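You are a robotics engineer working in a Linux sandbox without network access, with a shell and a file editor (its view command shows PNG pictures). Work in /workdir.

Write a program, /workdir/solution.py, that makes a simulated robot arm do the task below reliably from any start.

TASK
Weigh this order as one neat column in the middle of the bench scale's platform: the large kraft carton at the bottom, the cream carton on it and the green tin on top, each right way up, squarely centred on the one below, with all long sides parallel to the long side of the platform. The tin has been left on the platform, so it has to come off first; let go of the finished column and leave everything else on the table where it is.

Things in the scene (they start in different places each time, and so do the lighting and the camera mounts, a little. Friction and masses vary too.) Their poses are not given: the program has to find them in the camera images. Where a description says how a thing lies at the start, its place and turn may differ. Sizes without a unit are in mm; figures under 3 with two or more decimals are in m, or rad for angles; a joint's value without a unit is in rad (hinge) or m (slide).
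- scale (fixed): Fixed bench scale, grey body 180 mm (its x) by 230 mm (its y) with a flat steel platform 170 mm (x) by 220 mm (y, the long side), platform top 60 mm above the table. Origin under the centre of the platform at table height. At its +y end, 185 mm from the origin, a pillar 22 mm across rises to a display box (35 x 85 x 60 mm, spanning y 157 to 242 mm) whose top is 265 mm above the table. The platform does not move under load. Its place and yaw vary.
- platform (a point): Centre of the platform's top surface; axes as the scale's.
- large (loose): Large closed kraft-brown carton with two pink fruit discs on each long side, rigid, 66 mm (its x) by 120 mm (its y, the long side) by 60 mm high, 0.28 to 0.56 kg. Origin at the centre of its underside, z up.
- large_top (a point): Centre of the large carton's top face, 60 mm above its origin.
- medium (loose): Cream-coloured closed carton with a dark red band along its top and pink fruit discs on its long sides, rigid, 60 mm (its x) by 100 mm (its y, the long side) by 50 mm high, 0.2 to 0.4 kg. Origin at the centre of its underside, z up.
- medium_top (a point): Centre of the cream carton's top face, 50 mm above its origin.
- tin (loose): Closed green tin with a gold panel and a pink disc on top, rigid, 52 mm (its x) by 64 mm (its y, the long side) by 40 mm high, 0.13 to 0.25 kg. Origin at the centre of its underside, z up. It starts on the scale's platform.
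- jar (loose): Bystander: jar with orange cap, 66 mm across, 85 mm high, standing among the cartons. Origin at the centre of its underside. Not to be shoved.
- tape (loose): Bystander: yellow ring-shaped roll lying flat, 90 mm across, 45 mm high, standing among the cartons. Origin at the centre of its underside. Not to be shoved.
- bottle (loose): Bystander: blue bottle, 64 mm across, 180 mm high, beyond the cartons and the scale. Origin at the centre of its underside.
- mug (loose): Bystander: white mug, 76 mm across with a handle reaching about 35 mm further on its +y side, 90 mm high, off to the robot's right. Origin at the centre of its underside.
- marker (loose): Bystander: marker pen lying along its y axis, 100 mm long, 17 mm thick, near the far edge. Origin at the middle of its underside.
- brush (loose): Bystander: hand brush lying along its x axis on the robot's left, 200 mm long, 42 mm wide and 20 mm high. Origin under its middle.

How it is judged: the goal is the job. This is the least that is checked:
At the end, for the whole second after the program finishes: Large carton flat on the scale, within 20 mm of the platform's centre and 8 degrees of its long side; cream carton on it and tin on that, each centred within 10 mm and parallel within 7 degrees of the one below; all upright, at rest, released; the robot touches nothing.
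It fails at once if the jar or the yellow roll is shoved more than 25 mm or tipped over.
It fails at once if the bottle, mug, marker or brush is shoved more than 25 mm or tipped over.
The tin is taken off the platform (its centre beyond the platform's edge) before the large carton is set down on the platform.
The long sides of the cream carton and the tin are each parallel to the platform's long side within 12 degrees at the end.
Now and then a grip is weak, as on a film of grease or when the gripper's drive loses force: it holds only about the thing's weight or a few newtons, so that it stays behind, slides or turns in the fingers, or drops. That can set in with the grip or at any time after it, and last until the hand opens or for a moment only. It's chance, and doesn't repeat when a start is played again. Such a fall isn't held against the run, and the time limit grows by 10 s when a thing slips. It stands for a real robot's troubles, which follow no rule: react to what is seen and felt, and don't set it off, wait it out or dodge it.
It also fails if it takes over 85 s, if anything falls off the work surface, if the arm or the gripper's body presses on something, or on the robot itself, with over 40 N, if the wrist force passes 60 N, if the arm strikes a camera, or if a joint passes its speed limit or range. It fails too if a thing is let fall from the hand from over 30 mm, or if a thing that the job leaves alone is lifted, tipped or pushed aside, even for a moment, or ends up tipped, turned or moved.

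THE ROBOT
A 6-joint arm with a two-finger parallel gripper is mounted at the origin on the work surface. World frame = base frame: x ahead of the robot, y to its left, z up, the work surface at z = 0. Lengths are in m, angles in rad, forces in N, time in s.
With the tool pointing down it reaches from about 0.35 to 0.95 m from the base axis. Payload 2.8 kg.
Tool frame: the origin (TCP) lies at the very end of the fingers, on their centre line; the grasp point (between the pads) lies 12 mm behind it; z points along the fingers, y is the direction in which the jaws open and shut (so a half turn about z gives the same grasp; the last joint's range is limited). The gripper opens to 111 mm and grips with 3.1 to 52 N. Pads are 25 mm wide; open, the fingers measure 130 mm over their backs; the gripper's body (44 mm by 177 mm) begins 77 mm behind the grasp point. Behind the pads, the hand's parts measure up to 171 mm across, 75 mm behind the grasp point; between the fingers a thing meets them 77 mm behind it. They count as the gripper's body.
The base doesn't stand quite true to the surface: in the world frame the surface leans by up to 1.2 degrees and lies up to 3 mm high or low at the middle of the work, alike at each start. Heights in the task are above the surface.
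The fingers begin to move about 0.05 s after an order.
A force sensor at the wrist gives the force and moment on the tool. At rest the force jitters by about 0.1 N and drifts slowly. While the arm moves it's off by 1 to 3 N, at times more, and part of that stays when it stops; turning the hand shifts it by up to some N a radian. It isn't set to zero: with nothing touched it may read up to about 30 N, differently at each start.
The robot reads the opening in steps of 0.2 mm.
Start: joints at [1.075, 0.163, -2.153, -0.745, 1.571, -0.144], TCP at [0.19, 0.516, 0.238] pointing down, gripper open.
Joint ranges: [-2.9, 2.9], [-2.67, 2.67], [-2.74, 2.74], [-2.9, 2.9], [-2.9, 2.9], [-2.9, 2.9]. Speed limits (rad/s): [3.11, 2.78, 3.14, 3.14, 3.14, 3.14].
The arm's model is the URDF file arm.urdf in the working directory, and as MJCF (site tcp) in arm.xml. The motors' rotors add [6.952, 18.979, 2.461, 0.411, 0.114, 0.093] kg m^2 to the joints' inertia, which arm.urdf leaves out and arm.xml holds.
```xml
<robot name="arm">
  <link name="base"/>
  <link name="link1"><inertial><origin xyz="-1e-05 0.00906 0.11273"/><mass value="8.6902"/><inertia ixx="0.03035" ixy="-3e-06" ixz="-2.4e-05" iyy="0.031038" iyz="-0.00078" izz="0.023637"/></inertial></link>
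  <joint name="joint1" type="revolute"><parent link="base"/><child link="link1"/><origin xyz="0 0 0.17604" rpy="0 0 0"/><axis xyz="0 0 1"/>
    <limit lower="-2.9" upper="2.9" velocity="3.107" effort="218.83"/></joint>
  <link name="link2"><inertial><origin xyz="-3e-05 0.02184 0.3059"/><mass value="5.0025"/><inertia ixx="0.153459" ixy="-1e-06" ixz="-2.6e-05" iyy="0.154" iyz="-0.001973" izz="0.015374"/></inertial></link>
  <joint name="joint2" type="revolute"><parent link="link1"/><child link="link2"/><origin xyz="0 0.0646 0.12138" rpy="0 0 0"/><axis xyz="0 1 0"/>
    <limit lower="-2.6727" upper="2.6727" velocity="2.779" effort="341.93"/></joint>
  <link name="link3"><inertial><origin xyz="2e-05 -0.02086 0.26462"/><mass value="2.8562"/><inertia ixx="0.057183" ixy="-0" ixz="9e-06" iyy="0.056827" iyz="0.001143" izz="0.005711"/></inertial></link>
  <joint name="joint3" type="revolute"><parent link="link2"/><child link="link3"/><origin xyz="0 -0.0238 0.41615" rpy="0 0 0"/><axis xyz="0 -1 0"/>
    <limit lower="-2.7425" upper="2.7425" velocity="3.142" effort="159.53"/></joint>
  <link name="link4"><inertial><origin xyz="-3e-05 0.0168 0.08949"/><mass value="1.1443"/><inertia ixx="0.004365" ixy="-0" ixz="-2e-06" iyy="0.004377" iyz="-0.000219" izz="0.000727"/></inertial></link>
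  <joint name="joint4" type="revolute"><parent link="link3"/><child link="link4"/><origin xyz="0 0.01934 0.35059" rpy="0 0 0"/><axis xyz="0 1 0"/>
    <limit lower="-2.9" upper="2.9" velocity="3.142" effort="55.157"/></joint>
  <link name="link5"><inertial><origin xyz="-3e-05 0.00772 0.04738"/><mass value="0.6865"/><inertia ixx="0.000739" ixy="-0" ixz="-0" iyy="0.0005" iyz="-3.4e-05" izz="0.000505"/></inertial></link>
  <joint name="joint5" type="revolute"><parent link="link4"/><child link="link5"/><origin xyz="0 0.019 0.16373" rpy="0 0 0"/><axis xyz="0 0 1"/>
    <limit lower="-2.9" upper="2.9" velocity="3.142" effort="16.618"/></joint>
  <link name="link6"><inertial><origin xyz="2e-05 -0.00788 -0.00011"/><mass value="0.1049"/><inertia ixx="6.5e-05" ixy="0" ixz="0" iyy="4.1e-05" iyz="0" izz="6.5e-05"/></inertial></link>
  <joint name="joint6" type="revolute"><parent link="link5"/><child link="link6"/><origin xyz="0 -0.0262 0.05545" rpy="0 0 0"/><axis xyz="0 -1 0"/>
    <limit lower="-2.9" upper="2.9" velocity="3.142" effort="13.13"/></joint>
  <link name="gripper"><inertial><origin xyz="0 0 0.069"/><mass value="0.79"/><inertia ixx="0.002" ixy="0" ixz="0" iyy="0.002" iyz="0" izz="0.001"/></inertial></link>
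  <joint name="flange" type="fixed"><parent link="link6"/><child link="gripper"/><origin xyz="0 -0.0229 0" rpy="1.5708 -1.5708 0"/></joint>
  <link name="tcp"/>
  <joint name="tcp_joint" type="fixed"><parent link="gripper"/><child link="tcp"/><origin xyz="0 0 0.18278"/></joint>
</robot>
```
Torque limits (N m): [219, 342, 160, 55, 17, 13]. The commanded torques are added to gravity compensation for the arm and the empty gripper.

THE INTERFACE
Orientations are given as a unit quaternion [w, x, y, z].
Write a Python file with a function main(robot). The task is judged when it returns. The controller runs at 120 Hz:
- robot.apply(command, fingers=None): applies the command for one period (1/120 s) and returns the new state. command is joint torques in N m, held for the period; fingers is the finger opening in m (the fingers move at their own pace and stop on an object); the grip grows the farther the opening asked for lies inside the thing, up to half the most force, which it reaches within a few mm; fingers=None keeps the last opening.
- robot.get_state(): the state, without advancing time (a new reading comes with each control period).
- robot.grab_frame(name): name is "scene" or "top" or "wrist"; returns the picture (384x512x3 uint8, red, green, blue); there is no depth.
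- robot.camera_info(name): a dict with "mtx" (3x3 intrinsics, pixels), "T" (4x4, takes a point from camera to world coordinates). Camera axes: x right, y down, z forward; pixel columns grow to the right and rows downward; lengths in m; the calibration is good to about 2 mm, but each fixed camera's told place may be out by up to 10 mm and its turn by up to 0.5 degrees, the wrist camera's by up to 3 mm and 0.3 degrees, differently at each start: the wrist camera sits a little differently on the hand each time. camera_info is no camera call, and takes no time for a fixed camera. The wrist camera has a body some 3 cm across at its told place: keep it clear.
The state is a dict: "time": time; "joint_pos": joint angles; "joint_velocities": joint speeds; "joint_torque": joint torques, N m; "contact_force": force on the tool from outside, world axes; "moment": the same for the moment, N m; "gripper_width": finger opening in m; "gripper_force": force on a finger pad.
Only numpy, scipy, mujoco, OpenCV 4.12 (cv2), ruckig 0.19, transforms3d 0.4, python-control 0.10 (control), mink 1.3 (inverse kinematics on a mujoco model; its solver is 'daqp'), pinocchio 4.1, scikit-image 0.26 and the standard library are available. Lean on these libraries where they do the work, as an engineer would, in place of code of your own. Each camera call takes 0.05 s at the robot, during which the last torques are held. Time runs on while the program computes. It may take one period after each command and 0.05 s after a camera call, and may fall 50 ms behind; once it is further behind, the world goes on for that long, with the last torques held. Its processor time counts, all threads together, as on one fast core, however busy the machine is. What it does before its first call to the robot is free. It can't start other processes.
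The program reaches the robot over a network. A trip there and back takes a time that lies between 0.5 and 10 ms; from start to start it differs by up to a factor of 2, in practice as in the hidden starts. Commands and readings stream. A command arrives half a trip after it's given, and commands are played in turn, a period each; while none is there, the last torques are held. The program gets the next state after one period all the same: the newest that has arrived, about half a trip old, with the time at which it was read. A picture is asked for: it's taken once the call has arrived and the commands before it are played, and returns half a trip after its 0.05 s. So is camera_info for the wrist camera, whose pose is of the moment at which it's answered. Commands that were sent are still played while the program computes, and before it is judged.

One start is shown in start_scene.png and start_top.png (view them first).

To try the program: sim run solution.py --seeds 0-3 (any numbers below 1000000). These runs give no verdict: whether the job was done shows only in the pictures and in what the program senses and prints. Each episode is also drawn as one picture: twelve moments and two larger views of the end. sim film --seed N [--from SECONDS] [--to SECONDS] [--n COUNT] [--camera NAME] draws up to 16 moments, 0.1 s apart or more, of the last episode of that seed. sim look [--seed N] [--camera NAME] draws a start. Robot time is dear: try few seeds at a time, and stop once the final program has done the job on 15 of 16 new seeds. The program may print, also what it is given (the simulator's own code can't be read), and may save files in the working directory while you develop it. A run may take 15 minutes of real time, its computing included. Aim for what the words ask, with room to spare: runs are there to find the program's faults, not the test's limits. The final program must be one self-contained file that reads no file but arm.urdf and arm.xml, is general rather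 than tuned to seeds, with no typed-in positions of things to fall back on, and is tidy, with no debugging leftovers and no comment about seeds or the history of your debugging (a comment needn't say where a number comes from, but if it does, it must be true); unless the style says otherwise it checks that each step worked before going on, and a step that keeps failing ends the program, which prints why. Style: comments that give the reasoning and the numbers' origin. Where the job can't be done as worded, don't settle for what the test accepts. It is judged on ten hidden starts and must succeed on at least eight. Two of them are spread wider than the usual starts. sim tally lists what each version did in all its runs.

```bash
cd /workdir; ls -la; cat arm.xml; sim --help; nproc
```

View /workdir/start_scene.png

View /workdir/start_top.png

```text
total 572
drwxr-xr-x  3 agent agent   4096 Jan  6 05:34 .
drwxr-xr-x 23 root  root    4096 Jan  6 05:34 ..
-rw-r--r--  1 agent agent   3052 Jan  1  1970 arm.urdf
-rw-r--r--  1 agent agent   2086 Jan  1  1970 arm.xml
drwxr-xr-x  2 agent agent   4096 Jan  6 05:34 pics
-rw-r--r--  1 agent agent 290279 Jan  1  1970 start_scene.png
-rw-r--r--  1 agent agent 273065 Jan  1  1970 start_top.png
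<mujoco model="arm">
  <compiler angle="radian" eulerseq="XYZ"/>
  <worldbody>
    <body name="link1" pos="0 0 0.17604" euler="0 0 0">
      <joint name="joint1" axis="0 0 1" range="-2.9 2.9" armature="6.95"/>
      <inertial pos="-1e-05 0.00906 0.11273" mass="8.6902" fullinertia="0.03035 0.031038 0.023637 -3e-06 -2.4e-05 -0.00078"/>
      <body name="link2" pos="0 0.0646 0.12138" euler="0 0 0">
        <joint name="joint2" axis="0 1 0" range="-2.6727 2.6727" armature="19"/>
        <inertial pos="-3e-05 0.02184 0.3059" mass="5.0025" fullinertia="0.153459 0.154 0.015374 -1e-06 -2.6e-05 -0.001973"/>
        <body name="link3" pos="0 -0.0238 0.41615" euler="0 0 0">
          <joint name="joint3" axis="0 -1 0" range="-2.7425 2.7425" armature="2.46"/>
          <inertial pos="2e-05 -0.02086 0.26462" mass="2.8562" fullinertia="0.057183 0.056827 0.005711 -0 9e-06 0.001143"/>
          <body name="link4" pos="0 0.01934 0.35059" euler="0 0 0">
            <joint name="joint4" axis="0 1 0" range="-2.9 2.9" armature="0.411"/>
            <inertial pos="-3e-05 0.0168 0.08949" mass="1.1443" fullinertia="0.004365 0.004377 0.000727 -0 -2e-06 -0.000219"/>
            <body name="link5" pos="0 0.019 0.16373" euler="0 0 0">
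              <joint name="joint5" axis="0 0 1" range="-2.9 2.9" armature="0.114"/>
              <inertial pos="-3e-05 0.00772 0.04738" mass="0.6865" fullinertia="0.000739 0.0005 0.000505 -0 -0 -3.4e-05"/>
              <body name="link6" pos="0 -0.0262 0.05545" euler="0 0 0">
                <joint name="joint6" axis="0 -1 0" range="-2.9 2.9" armature="0.0932"/>
                <inertial pos="2e-05 -0.00788 -0.00011" mass="0.1049" fullinertia="6.5e-05 4.1e-05 6.5e-05 0 0 0"/>
                <body name="gripper" pos="0 -0.0229 0" euler="1.5708 -1.5708 0">
                  <inertial pos="0 0 0.069" mass="0.79" diaginertia="0.002 0.002 0.001"/>
                  <site name="tcp" pos="0 0 0.18278"/>
                </body>
              </body>
            </body>
          </body>
        </body>
      </body>
    </body>
  </worldbody>
</mujoco>usage: sim [-h] {run,look,film,tally} ...

positional arguments:
  {run,look,film,tally}

options:
  -h, --help            show this help message and exit
4
```

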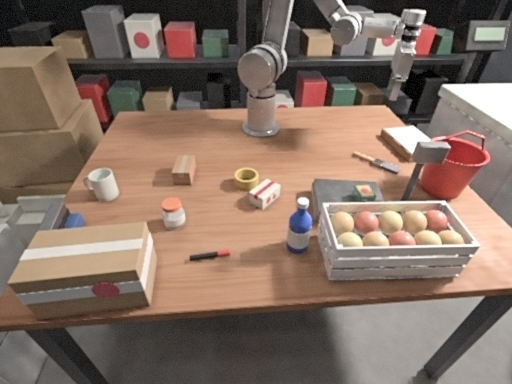

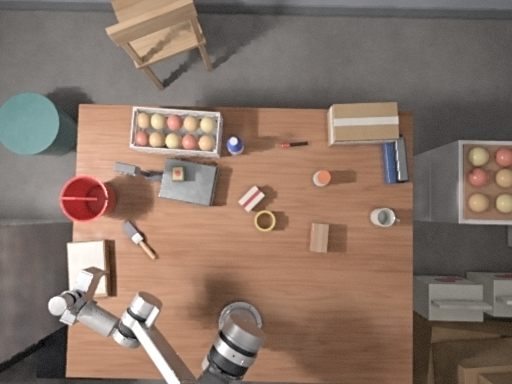

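```bash
cd /workdir; for c in run look film tally; do sim $c --help; done; for s in 1 2 3 4 5 6; do sim look --seed $s --camera top; done; sim look --seed 1 --camera wrist; ls pics; python3 -c "import cv2,mujoco,ruckig,pinocchio;print(cv2.__version__,mujoco.__version__)"
```

```text
usage: sim run [-h] [--seeds SEEDS] [--film] program

positional arguments:
  program

options:
  -h, --help     show this help message and exit
  --seeds SEEDS
  --film
usage: sim look [-h] [--seed SEED] [--camera CAMERA]

options:
  -h, --help       show this help message and exit
  --seed SEED
  --camera CAMERA
usage: sim film [-h] [--seed SEED] [--from START] [--to STOP] [--n N]
                [--camera CAMERA]

options:
  -h, --help       show this help message and exit
  --seed SEED
  --from START
  --to STOP
  --n N
  --camera CAMERA
usage: sim tally [-h] [program]

positional arguments:
  program

options:
  -h, --help  show this help message and exit
picture: /workdir/pics/look_1.png
picture: /workdir/pics/look_2.png
picture: /workdir/pics/look_3.png
picture: /workdir/pics/look_4.png
picture: /workdir/pics/look_5.png
picture: /workdir/pics/look_6.png
picture: /workdir/pics/look_7.png
look_1.png
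look_2.png
look_3.png
look_4.png
look_5.png
look_6.png
look_7.png
4.12.0 3.10.0
```

```bash
cd /workdir; python3 -c "
import cv2,numpy as np
ims=[cv2.imread(f'pics/look_{i}.png') for i in range(1,8)]
print([i.shape for i in ims])
c=[cv2.resize(i[80:340,50:430],None,fx=1.6,fy=1.6,interpolation=cv2.INTER_CUBIC) for i in ims[:6]]
cv2.imwrite('m.png',np.vstack([np.hstack(c[:3]),np.hstack(c[3:])]))"
```

View /workdir/m.png

View /workdir/pics/look_7.png

```text
[(384, 512, 3), (384, 512, 3), (384, 512, 3), (384, 512, 3), (384, 512, 3), (384, 512, 3), (384, 512, 3)]
```

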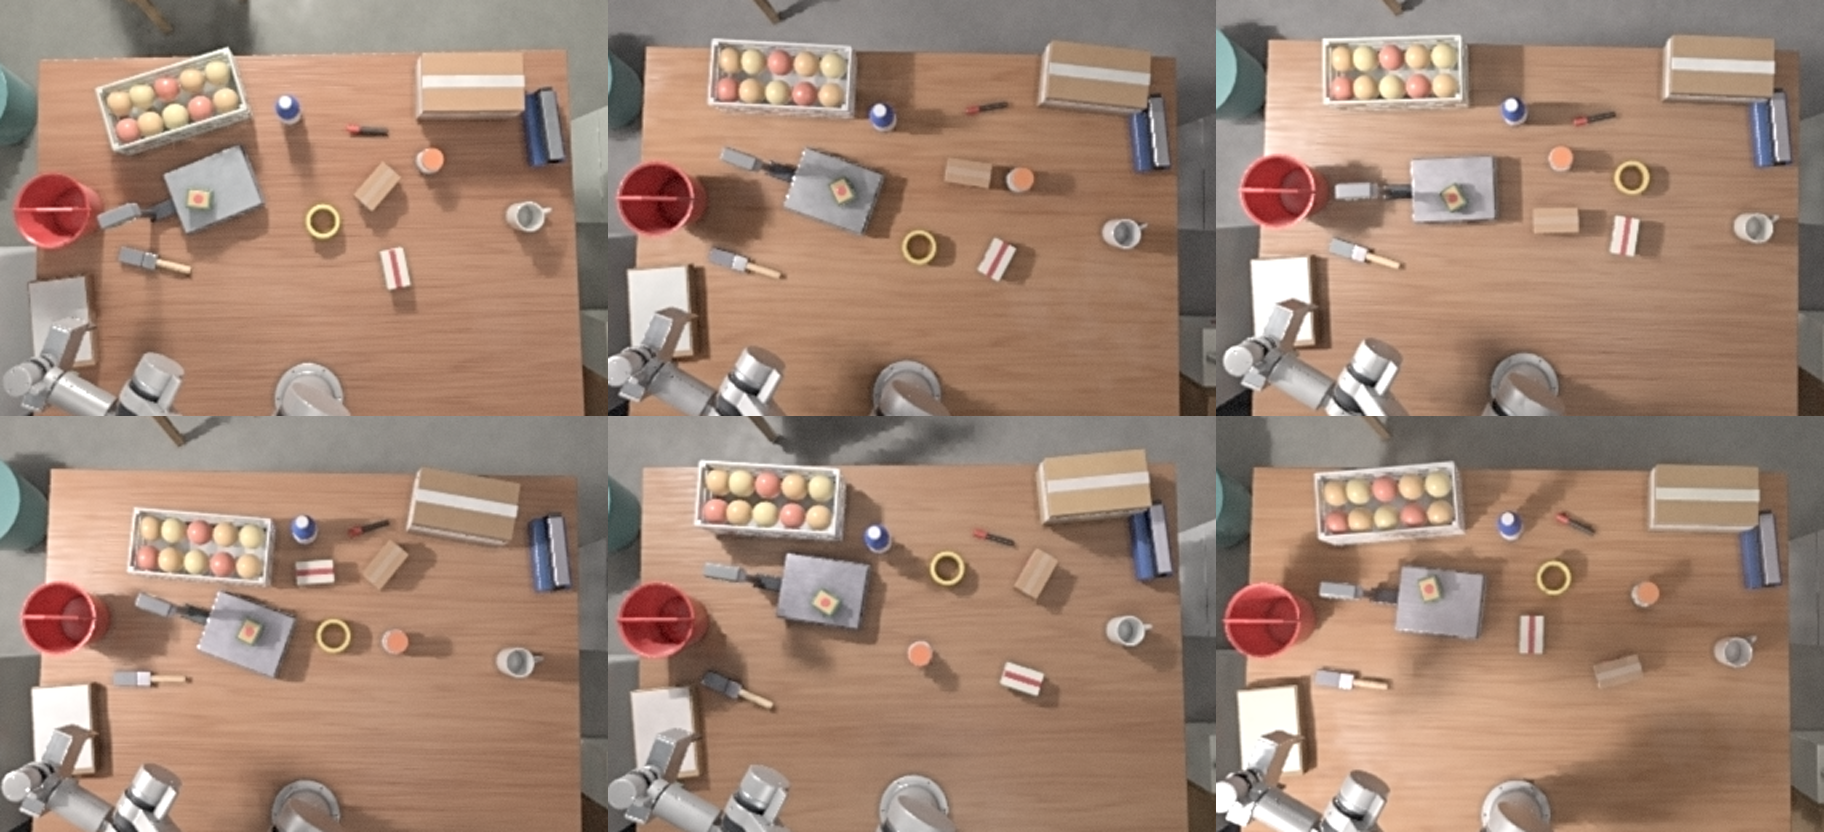

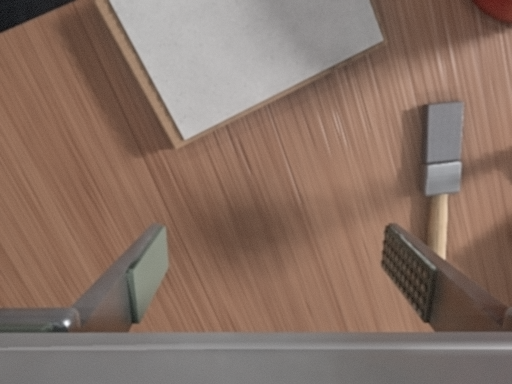

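```bash
cd /workdir; mkdir -p dev data; cat > dev/probe0.py <<'E'
import numpy as np, mujoco
np.set_printoptions(precision=4,suppress=True,linewidth=150)
def main(robot):
    m=mujoco.MjModel.from_xml_path('arm.xml'); d=mujoco.MjData(m)
    s=robot.get_state(); print(s)
    d.qpos[:]=s['joint_pos']; mujoco.mj_forward(m,d)
    T=np.eye(4);T[:3,:3]=d.site_xmat[0].reshape(3,3);T[:3,3]=d.site_xpos[0]
    print(T)
    for n in ['scene','top','wrist']:
        c=robot.camera_info(n); print(n,c)
    print(np.linalg.inv(T)@c['T'])
    M=np.zeros((6,6)); mujoco.mj_fullM(m,d,M); print(M)
    for i in range(60):
        s=robot.apply(np.zeros(6))
        if i%6==0: print(s['time'],s['joint_pos'],s['joint_velocities'],s['contact_force'])
E
sim run dev/probe0.py --seeds 0
```

```text
seed 0: ran (1.8 s)
  peaks (forces smoothed over 0.04 s; joint_speed as a share of its limit): {'wrist_N': 0.02, 'joint_speed': 0.0}
  printed:
    {'time': 0.0, 'joint_pos': array([ 1.0746,  0.1631, -2.1538, -0.7445,  1.5708, -0.1445]), 'joint_velocities': array([ 0.0007, -0.0004, -0.0015, -0.0006, -0.0012, -0.    ]), 'joint_torque': array([  0.1442, -23.0297,  16.5011,  -4.3617,   0.0023,   0.0022]), 'contact_force': array([  7.7955,  15.0837, -25.2716]), 'moment': array([ 0.372 , -0.464 , -0.1617]), 'gripper_force': 0.0, 'gripper_width': 0.111042}
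    [[ 0.3446  0.9388 -0.0008  0.1893]
     [ 0.9388 -0.3446 -0.0014  0.5159]
     [-0.0016 -0.0002 -1.      0.2379]
     [ 0.      0.      0.      1.    ]]
    scene {'mtx': array([[299.6699,   0.    , 256.1484],
           [  0.    , 299.6699, 192.1357],
           [  0.    ,   0.    ,   1.    ]]), 'T': array([[ 0.0921,  0.6598, -0.7458,  1.3294],
           [ 0.9956, -0.0505,  0.0783, -0.1494],
           [ 0.014 , -0.7498, -0.6615,  0.7258],
           [ 0.    ,  0.    ,  0.    ,  1.    ]])}
    top {'mtx': array([[376.1062,   0.    , 258.3128],
           [  0.    , 376.1062, 189.6998],
           [  0.    ,   0.    ,   1.    ]]), 'T': array([[-0.0102, -0.9977,  0.0668,  0.4929],
           [-0.9999,  0.0105,  0.0039, -0.0918],
           [-0.0046, -0.0668, -0.9978,  1.6559],
           [ 0.    ,  0.    ,  0.    ,  1.    ]])}
    wrist {'mtx': array([[338.3231,   0.    , 253.7289],
           [  0.    , 338.3231, 188.6212],
           [  0.    ,   0.    ,   1.    ]]), 'T': array([[ 0.9383, -0.334 , -0.0893,  0.2028],
           [-0.3458, -0.9062, -0.2434,  0.5887],
           [ 0.0004,  0.2593, -0.9658,  0.4008],
           [ 0.    ,  0.    ,  0.    ,  1.    ]])}
    [[-0.0013 -0.9662 -0.2578  0.0727]
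     [ 1.     -0.0014  0.0003 -0.0124]
     [-0.0006 -0.2578  0.9662 -0.1631]
     [ 0.      0.      0.      1.    ]]
    [[ 7.9549 -0.1759 -0.0675  0.0073  0.0498 -0.001 ]
     [-0.1759 20.7539 -0.5651  0.2293  0.      0.    ]
     [-0.0675 -0.5651  3.4251 -0.2372 -0.      0.    ]
     [ 0.0073  0.2293 -0.2372  0.5121  0.     -0.    ]
     [ 0.0498  0.     -0.      0.      0.1278  0.    ]
     [-0.001   0.      0.     -0.      0.      0.0942]]
    0.0083 [ 1.0746  0.1631 -2.1538 -0.7445  1.5708 -0.1444] [-0.0008 -0.0001 -0.0001  0.0005 -0.0011 -0.001 ] [  7.5937  15.0478 -25.2241]
    0.0583 [ 1.0746  0.1631 -2.1538 -0.7445  1.5708 -0.1444] [-0.0005  0.001  -0.0012 -0.0007  0.0008  0.0012] [  7.8656  15.1077 -25.2468]
    0.1083 [ 1.0746  0.1631 -2.1538 -0.7445  1.5708 -0.1444] [-0.0003 -0.0015  0.0001 -0.0009  0.0005 -0.0005] [  7.7243  15.1962 -25.2878]
    0.1583 [ 1.0746  0.1631 -2.1539 -0.7445  1.5708 -0.1443] [ 0.0007  0.0001  0.0007  0.     -0.0007  0.    ] [  7.6756  15.16   -25.427 ]
    0.2083 [ 1.0746  0.1631 -2.1538 -0.7445  1.5708 -0.1444] [-0.0002  0.0008  0.0006 -0.0002 -0.0019 -0.0007] [  7.7657  15.0903 -25.2374]
    0.2583 [ 1.0746  0.163  -2.1538 -0.7445  1.5708 -0.1444] [ 0.001  -0.      0.0003  0.0003 -0.0011 -0.0011] [  7.7311  15.2084 -25.2637]
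    0.3083 [ 1.0746  0.1631 -2.1538 -0.7445  1.5708 -0.1444] [ 0.0008 -0.0014 -0.0008  0.0006  0.0019 -0.0005] [  7.8573  15.0048 -25.3442]
    0.3583 [ 1.0746  0.1631 -2.1538 -0.7445  1.5708 -0.1444] [-0.0001 -0.0018 -0.0001  0.0011 -0.0006  0.0005] [  7.7959  14.7579 -25.2704]
    0.4083 [ 1.0746  0.1631 -2.1538 -0.7445  1.5708 -0.1444] [-0.0006 -0.0006  0.0009  0.0005 -0.0007  0.0003] [  7.5879  14.9659 -25.2537]
    0.4583 [ 1.0746  0.1631 -2.1538 -0.7445  1.5708 -0.1444] [ 0.0014  0.     -0.0004  0.      0.0005 -0.0001] [  7.8096  14.9533 -25.2233]
seed 0 drawn, picture: /workdir/pics/film_1_0.png
1 run
```

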